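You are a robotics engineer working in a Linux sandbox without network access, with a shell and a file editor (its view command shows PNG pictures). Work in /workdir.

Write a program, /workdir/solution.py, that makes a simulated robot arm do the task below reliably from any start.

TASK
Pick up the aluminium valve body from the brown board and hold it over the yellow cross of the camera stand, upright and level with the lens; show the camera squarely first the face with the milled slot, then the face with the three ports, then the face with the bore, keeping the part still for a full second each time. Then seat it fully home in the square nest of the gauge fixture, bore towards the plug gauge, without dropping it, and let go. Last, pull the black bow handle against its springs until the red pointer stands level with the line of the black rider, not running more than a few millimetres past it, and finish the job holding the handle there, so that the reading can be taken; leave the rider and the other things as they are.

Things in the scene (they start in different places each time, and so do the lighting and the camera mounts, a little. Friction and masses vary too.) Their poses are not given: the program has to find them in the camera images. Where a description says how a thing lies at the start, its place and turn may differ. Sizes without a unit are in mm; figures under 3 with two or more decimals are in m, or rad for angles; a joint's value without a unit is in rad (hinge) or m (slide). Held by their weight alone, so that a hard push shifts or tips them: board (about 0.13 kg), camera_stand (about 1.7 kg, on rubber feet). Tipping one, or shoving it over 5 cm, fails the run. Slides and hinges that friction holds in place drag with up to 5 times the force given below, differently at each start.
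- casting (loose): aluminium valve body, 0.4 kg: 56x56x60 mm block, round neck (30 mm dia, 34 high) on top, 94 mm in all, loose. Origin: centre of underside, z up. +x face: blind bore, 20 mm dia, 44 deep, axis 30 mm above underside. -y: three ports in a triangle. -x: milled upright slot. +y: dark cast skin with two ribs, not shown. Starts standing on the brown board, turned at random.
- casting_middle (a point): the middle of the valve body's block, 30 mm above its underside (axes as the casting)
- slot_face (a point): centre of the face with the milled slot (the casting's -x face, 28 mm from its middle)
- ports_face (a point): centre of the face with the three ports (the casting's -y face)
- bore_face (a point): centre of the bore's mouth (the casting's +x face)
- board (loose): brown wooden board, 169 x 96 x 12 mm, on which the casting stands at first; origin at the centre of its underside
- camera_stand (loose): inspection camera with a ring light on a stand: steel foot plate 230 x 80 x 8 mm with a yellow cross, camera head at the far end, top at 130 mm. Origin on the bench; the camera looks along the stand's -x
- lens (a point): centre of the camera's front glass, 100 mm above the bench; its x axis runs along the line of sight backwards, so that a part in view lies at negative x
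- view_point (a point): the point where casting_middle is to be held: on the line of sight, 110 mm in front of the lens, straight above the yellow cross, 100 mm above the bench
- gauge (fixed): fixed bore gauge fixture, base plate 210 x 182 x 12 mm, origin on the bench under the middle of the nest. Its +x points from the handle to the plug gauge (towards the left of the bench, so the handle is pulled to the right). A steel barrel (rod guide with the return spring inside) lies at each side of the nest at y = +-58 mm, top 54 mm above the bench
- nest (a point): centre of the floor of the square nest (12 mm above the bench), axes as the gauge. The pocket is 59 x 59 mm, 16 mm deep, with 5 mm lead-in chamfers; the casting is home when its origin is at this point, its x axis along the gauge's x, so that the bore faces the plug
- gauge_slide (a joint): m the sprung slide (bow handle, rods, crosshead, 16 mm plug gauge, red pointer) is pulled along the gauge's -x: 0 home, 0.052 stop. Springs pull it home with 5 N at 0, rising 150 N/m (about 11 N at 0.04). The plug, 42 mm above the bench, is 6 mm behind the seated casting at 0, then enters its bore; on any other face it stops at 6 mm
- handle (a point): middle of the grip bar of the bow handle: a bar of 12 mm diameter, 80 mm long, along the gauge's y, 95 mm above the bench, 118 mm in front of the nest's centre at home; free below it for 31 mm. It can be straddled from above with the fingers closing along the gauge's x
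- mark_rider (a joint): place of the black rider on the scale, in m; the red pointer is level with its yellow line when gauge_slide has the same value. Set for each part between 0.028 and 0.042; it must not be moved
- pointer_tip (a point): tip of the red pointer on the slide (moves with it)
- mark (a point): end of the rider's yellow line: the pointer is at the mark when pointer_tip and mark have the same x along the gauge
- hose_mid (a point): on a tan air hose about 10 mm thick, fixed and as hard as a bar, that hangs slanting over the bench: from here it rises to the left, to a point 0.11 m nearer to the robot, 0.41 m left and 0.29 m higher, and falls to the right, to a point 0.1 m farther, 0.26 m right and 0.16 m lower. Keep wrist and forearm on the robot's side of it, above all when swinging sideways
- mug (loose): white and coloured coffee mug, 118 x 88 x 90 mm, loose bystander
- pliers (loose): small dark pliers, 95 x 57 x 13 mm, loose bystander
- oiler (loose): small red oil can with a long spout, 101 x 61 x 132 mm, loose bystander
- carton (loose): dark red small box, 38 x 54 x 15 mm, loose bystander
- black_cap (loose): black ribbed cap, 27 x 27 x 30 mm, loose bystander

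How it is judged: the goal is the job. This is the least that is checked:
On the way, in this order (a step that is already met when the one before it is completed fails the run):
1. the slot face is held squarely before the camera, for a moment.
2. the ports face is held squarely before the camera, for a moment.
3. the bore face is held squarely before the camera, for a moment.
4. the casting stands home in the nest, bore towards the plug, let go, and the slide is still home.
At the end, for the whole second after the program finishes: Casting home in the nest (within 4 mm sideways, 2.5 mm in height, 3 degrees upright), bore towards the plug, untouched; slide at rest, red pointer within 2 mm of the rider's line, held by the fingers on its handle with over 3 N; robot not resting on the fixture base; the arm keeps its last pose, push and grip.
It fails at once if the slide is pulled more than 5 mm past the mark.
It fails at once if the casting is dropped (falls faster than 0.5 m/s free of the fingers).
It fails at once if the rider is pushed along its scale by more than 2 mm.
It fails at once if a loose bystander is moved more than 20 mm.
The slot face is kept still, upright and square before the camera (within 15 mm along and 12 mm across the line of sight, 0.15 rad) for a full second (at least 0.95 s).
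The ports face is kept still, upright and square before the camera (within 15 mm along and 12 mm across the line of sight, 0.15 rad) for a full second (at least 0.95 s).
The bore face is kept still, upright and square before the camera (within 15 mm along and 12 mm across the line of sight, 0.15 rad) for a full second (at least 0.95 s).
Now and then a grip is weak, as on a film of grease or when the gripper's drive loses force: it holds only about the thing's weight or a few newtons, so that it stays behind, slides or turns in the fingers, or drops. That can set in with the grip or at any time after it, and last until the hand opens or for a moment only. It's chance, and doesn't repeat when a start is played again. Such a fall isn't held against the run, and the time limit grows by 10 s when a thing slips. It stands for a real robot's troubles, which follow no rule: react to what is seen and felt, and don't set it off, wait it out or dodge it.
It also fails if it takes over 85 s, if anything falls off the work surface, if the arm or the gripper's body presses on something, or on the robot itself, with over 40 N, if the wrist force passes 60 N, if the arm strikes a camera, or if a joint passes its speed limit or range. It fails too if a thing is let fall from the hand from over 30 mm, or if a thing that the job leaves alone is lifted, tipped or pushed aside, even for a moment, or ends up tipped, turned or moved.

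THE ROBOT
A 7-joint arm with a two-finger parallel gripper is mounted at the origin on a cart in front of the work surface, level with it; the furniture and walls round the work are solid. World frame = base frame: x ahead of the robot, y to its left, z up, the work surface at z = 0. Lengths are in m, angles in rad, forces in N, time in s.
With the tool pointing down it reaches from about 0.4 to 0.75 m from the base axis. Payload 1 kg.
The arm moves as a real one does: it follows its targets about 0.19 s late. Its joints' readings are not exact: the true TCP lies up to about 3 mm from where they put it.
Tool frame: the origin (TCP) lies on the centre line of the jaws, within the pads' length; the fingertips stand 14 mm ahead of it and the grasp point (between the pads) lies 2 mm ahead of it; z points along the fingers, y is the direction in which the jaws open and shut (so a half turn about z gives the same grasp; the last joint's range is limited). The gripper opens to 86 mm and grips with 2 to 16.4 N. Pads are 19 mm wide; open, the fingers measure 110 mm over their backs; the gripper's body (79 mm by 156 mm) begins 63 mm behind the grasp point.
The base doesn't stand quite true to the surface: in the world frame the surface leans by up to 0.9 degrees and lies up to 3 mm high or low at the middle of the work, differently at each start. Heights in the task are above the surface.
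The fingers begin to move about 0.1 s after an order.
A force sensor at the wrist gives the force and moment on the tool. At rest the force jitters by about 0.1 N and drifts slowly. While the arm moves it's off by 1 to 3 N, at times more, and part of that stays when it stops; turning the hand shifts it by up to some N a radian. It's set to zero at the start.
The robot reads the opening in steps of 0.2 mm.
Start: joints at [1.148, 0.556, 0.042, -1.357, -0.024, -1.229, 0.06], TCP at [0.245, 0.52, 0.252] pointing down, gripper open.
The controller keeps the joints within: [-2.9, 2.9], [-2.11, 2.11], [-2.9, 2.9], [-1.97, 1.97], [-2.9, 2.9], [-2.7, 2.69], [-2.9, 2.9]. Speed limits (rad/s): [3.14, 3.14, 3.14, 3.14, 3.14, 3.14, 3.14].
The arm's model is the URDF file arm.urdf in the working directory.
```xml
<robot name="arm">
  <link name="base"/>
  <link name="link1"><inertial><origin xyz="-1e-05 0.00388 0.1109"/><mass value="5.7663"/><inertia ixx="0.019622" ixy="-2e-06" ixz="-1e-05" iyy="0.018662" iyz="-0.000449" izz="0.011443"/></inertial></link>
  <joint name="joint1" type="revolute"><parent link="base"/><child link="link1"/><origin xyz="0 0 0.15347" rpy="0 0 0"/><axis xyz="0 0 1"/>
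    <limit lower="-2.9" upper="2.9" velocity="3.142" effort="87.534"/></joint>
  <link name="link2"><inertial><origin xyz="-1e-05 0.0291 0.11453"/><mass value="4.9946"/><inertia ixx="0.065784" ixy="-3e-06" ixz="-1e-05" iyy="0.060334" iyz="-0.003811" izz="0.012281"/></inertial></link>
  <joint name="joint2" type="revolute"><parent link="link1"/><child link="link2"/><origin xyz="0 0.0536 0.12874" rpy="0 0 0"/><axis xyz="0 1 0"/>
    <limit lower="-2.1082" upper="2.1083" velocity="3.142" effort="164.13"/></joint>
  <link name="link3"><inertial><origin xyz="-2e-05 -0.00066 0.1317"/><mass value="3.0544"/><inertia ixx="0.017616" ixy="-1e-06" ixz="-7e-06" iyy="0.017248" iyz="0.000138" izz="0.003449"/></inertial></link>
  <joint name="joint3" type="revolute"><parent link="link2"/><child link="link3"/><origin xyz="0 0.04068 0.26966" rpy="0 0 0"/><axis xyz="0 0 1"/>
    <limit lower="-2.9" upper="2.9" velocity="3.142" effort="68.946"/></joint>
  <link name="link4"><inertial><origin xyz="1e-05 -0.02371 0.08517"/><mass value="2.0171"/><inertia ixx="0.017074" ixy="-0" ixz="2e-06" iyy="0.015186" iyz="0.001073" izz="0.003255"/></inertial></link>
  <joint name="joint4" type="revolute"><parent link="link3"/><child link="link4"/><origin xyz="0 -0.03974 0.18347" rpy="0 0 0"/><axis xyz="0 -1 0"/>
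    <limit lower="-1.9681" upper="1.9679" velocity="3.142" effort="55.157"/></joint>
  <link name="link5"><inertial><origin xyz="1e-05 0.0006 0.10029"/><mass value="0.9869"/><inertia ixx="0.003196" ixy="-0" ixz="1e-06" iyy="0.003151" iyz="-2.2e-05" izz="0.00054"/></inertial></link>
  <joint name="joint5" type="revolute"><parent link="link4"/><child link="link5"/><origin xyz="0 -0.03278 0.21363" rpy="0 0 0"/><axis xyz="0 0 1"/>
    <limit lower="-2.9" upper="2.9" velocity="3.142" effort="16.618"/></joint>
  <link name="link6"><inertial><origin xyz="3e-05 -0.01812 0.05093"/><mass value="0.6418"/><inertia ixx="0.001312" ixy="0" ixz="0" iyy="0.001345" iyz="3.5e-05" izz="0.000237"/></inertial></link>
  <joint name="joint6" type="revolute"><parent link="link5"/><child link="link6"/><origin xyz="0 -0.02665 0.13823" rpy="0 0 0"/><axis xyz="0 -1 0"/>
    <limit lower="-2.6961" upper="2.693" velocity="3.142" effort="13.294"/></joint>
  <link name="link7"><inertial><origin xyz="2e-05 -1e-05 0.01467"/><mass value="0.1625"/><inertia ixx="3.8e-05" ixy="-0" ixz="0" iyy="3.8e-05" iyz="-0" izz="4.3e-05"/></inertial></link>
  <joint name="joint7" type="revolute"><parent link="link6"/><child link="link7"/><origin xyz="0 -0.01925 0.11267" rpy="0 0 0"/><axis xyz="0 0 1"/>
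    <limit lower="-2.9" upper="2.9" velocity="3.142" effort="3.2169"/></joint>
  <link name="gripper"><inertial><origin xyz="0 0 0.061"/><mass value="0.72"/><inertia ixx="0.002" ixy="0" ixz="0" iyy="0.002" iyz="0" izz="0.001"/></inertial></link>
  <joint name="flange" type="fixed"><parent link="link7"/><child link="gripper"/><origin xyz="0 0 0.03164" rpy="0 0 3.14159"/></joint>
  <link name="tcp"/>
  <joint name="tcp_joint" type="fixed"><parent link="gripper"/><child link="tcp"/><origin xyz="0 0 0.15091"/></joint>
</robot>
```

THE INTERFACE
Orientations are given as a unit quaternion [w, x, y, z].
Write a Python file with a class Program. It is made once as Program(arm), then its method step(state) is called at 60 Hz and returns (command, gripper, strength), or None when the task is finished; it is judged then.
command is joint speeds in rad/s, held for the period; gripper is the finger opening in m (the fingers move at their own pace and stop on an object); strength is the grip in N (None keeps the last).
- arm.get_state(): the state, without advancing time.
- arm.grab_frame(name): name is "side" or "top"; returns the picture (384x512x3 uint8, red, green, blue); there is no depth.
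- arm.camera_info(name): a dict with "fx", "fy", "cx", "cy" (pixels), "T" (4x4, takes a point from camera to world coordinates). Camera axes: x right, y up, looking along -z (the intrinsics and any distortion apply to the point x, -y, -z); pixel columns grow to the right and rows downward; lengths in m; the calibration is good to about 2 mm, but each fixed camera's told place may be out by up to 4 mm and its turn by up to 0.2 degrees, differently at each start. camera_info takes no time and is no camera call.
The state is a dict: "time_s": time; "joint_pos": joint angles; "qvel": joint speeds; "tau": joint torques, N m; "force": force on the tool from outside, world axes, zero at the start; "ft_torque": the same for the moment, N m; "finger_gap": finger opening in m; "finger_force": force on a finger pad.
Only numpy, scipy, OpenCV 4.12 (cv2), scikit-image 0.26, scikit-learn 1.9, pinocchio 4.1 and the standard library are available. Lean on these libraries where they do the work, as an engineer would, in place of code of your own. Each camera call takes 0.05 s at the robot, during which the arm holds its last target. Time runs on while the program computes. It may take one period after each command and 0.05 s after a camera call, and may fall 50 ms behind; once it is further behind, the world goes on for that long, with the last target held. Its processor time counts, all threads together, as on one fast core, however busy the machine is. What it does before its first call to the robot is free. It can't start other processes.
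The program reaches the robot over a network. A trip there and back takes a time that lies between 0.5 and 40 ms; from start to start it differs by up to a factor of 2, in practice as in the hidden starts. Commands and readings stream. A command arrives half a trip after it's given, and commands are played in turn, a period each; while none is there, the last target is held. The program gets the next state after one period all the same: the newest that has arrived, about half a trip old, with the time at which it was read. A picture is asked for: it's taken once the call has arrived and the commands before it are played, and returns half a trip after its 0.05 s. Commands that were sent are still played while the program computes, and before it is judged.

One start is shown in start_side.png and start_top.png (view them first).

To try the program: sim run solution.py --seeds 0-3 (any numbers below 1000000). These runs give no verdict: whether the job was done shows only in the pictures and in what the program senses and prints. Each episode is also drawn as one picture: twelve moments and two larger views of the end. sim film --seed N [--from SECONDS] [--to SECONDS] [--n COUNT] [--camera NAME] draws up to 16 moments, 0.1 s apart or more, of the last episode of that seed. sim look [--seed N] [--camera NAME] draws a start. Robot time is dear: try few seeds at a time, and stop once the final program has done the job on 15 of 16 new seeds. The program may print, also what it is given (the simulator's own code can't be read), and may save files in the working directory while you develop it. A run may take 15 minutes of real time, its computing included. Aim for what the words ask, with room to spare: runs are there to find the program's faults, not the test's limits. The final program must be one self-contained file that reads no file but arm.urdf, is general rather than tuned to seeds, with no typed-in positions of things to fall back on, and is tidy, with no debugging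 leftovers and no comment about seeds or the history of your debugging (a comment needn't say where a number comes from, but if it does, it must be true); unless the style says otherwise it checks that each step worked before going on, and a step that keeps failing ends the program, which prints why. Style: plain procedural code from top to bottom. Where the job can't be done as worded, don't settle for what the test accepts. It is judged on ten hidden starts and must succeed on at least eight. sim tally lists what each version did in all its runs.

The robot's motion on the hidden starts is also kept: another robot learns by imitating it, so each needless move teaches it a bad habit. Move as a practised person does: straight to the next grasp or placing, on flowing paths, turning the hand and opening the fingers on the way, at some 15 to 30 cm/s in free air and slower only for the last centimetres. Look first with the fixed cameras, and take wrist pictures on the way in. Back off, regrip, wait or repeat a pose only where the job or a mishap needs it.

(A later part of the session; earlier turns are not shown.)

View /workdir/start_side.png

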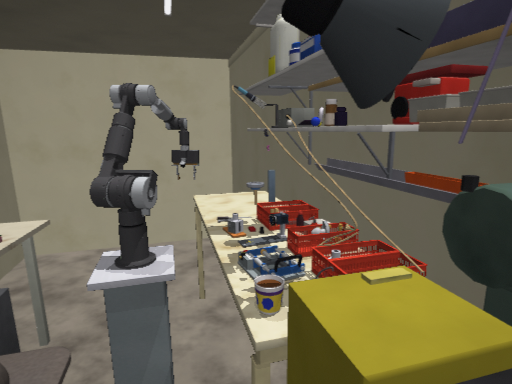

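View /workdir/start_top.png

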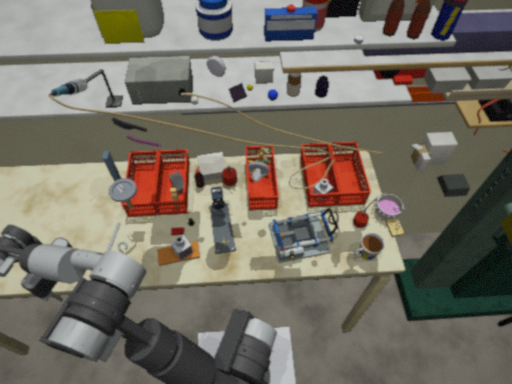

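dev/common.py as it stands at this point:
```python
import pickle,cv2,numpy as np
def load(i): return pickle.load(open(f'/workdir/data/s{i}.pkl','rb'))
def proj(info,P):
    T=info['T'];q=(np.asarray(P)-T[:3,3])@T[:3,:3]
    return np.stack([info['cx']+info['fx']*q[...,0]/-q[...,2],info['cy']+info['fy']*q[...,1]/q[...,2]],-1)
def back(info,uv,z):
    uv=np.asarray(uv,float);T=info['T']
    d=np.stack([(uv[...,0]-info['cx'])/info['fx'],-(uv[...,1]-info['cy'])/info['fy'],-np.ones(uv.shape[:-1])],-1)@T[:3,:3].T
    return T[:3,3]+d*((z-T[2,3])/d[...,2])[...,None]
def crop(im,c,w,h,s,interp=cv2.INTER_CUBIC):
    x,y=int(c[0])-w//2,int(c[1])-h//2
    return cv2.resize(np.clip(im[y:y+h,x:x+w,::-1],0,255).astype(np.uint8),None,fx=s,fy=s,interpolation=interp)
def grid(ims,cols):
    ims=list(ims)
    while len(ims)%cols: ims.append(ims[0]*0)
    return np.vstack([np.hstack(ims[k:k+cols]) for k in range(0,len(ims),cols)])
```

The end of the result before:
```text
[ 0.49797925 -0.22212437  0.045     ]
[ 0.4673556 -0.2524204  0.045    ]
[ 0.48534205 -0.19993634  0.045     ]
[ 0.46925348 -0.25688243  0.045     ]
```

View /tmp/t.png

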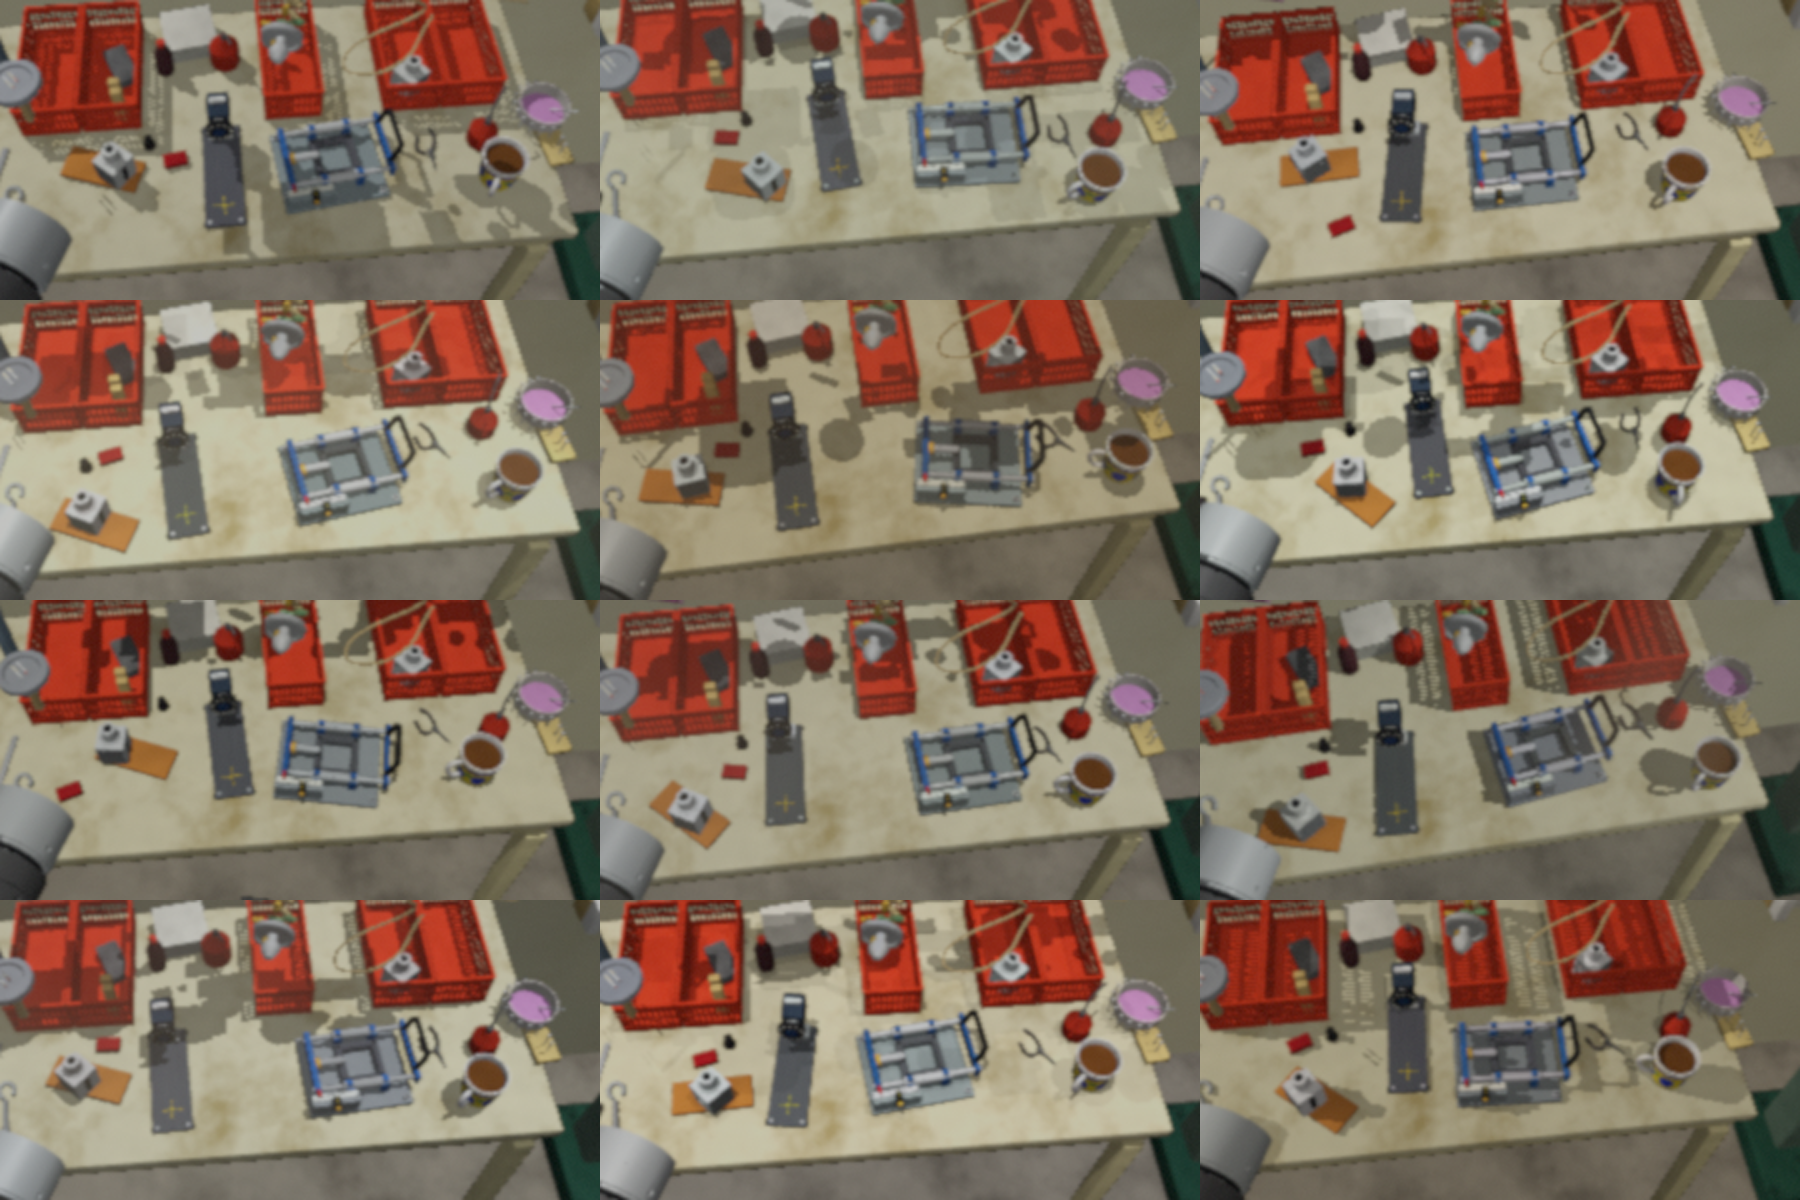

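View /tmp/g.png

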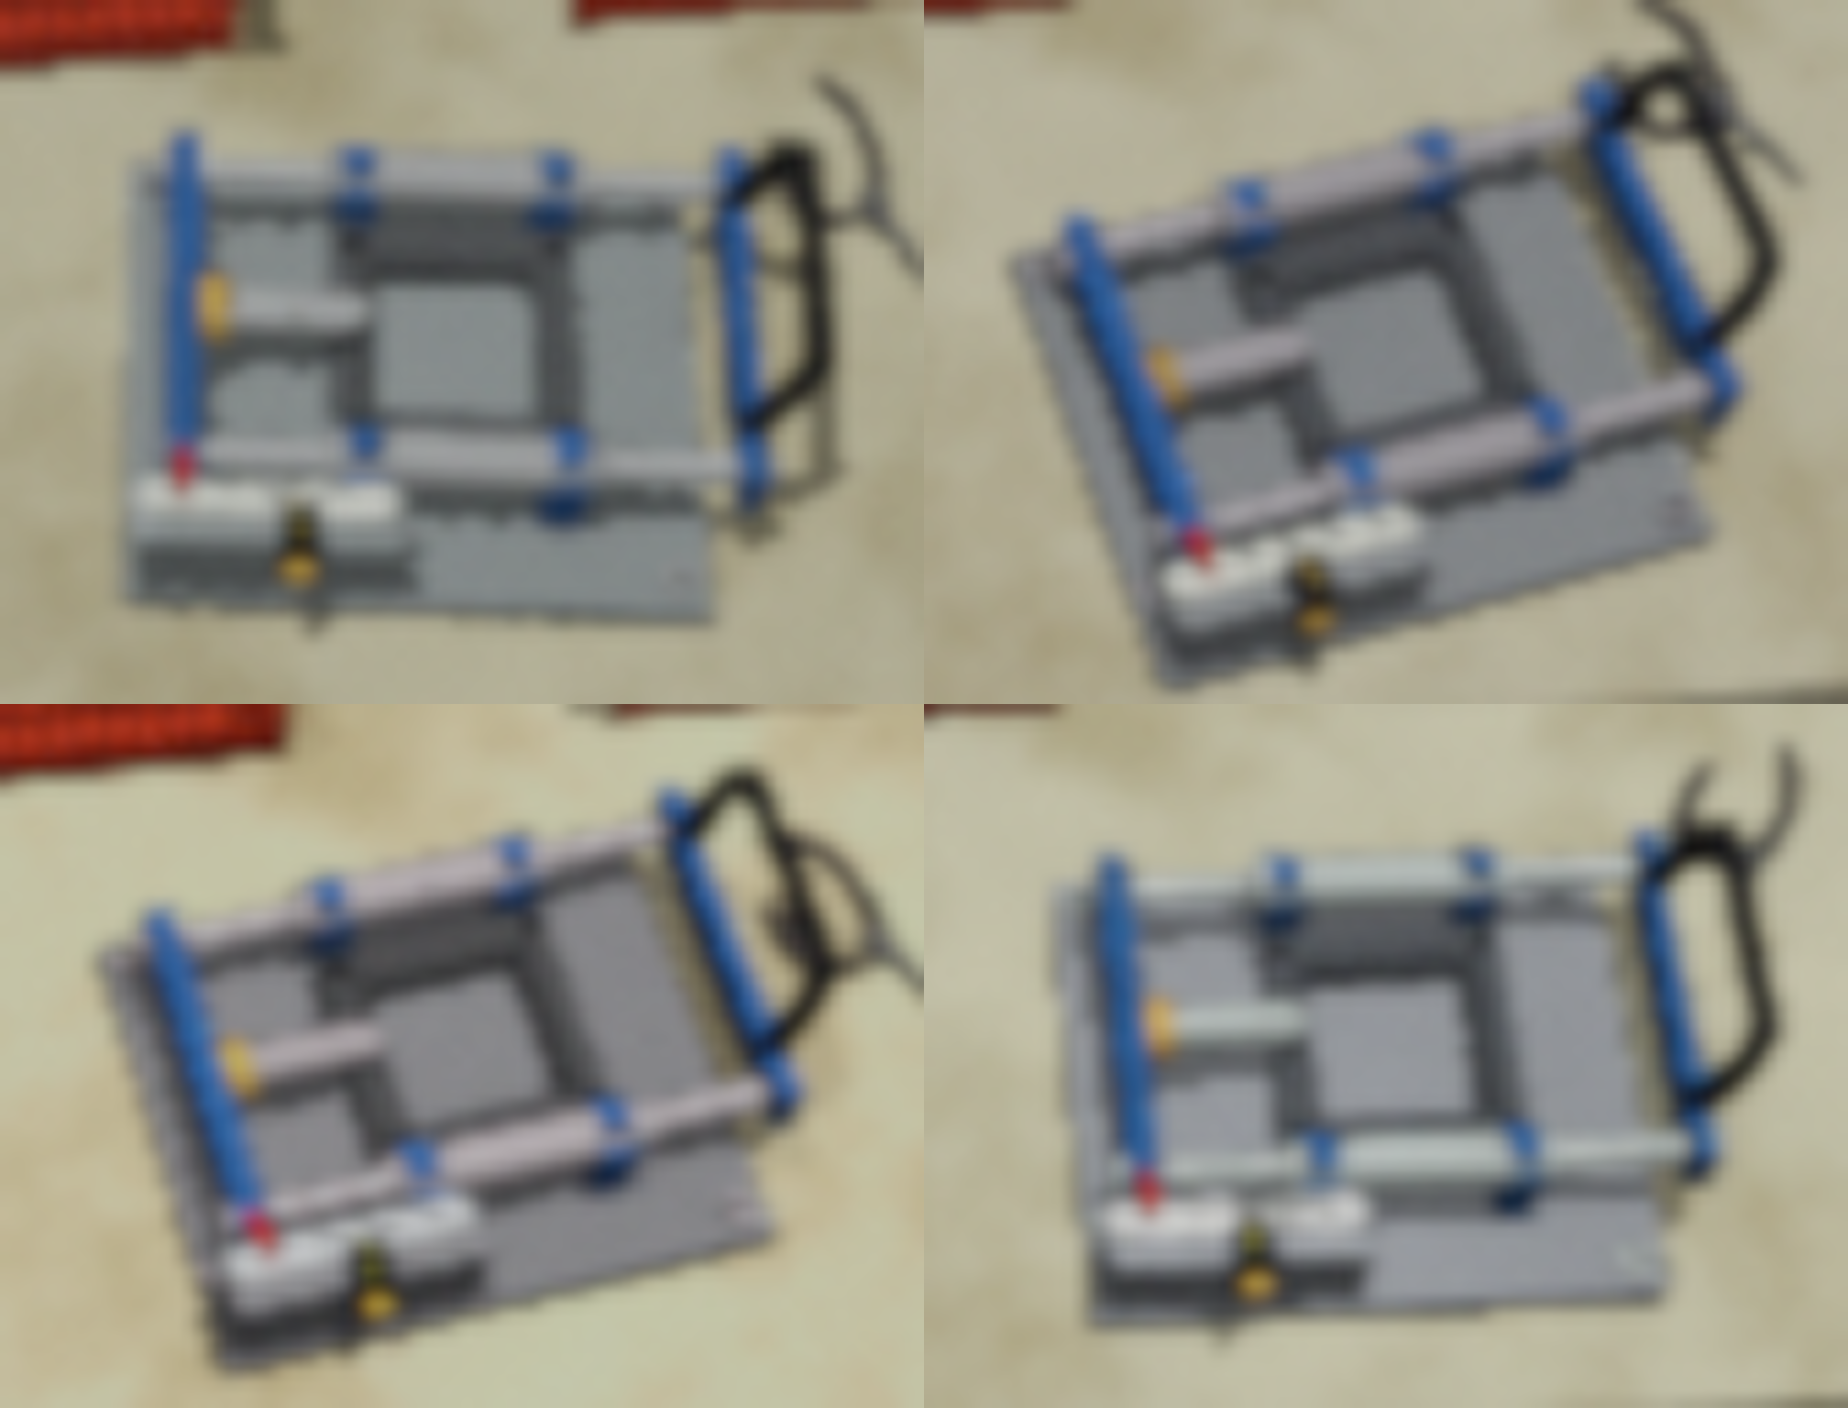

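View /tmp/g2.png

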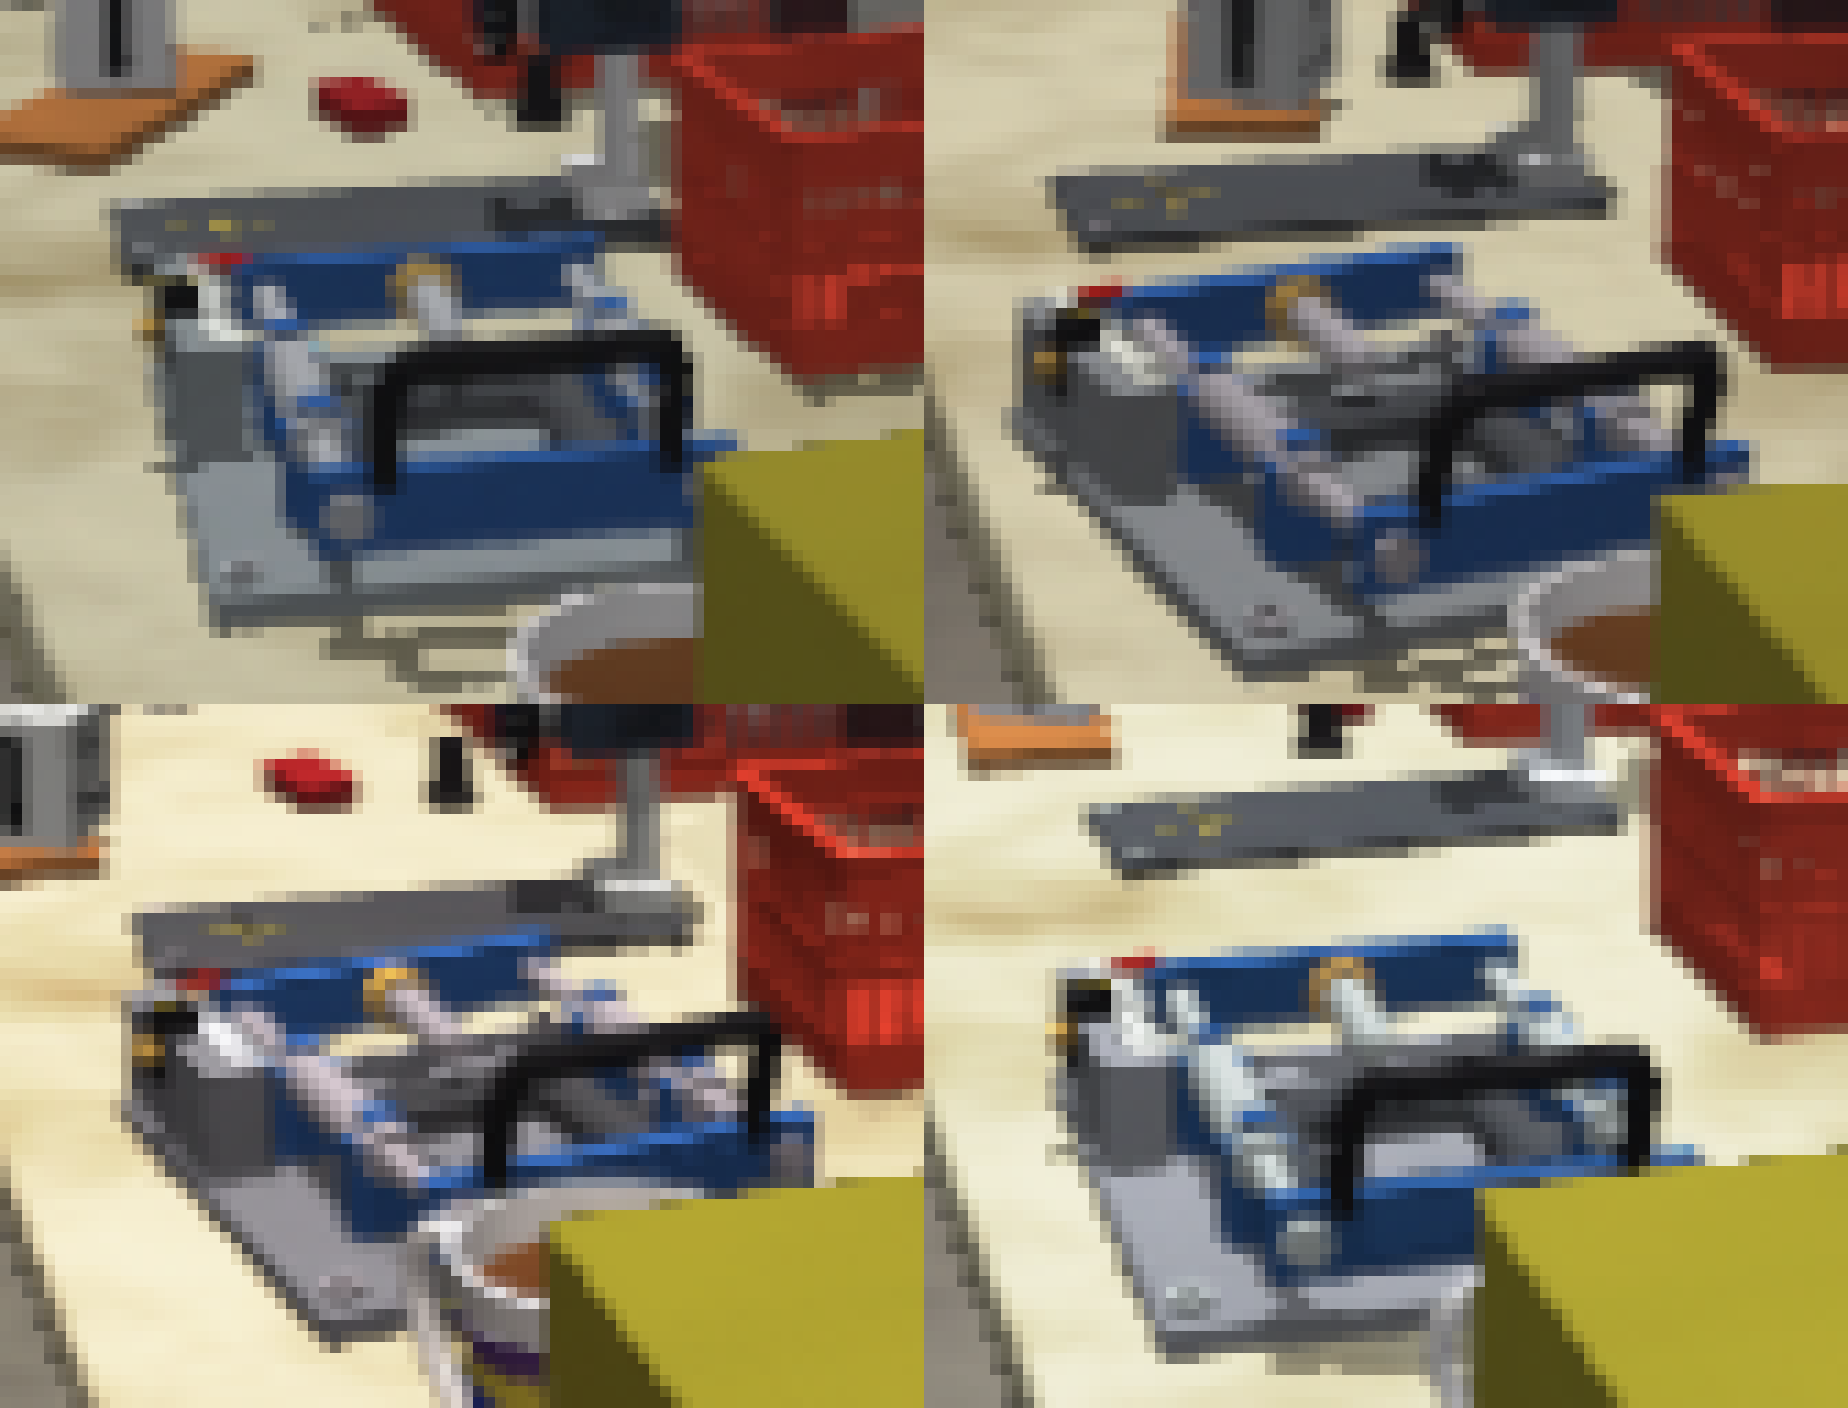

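```bash
cd /workdir && cat > dev/m3.py <<'E'
from common import *
D=[load(i) for i in range(24)]
o=[];o2=[];o3=[]
for i in range(24):
    d=D[i];im=np.mean(d['top'],0)
    r,g,b=im.transpose(2,0,1)
    m=(g<0.72*r)&(g>0.45*r)&(b<0.4*r);m[:215]=0;m[:,:130]=0;m[:,230:]=0
    c=np.argwhere(m).mean(0)[::-1]
    o.append(crop(im,c+[0,-4],56,44,5.5))
    p=back(d['top_info'],c,0.012);print(p);p[2]=.04
    o2.append(crop(np.mean(d['side'],0),proj(d['side_info'],p),36,30,8.5,cv2.INTER_NEAREST))
cv2.imwrite('/tmp/g.png',grid(o,6));cv2.imwrite('/tmp/g2.png',grid(o2,6))
for i in (2,10,22):
    d=D[i]
    o3.append(np.vstack([crop(np.mean(d['top'],0),proj(d['top_info'],[.52,.04,.04]),64,90,10),crop(np.mean(d['side'],0),proj(d['side_info'],[.52,.04,.05]),64,50,10,0)]))
cv2.imwrite('/tmp/g3.png',np.hstack(o3))
E
python3 dev/m3.py
```

View /tmp/g.png

View /tmp/g2.png

View /tmp/g3.png

```text
[0.44375959 0.31107613 0.012     ]
[0.45641471 0.22233861 0.012     ]
[0.52058334 0.23683857 0.012     ]
[0.40812406 0.27981198 0.012     ]
[0.50468487 0.23465716 0.012     ]
[0.38716455 0.28428742 0.012     ]
[0.40711423 0.24515465 0.012     ]
[0.3964871 0.272043  0.012    ]
[0.49912706 0.24769276 0.012     ]
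[0.42167865 0.23457593 0.012     ]
[0.41854693 0.26523262 0.012     ]
[0.43599097 0.31107103 0.012     ]
[0.53673173 0.31335863 0.012     ]
[0.48291297 0.23959011 0.012     ]
[0.55357836 0.2554606  0.012     ]
[0.39497245 0.26962524 0.012     ]
[0.50263174 0.33885914 0.012     ]
[0.43428067 0.17765189 0.012     ]
[0.52993734 0.21265936 0.012     ]
[0.49330627 0.32844264 0.012     ]
[0.41229331 0.27921344 0.012     ]
[0.50150237 0.25882583 0.012     ]
[0.4699822  0.26832223 0.012     ]
[0.42927155 0.20614559 0.012     ]
```

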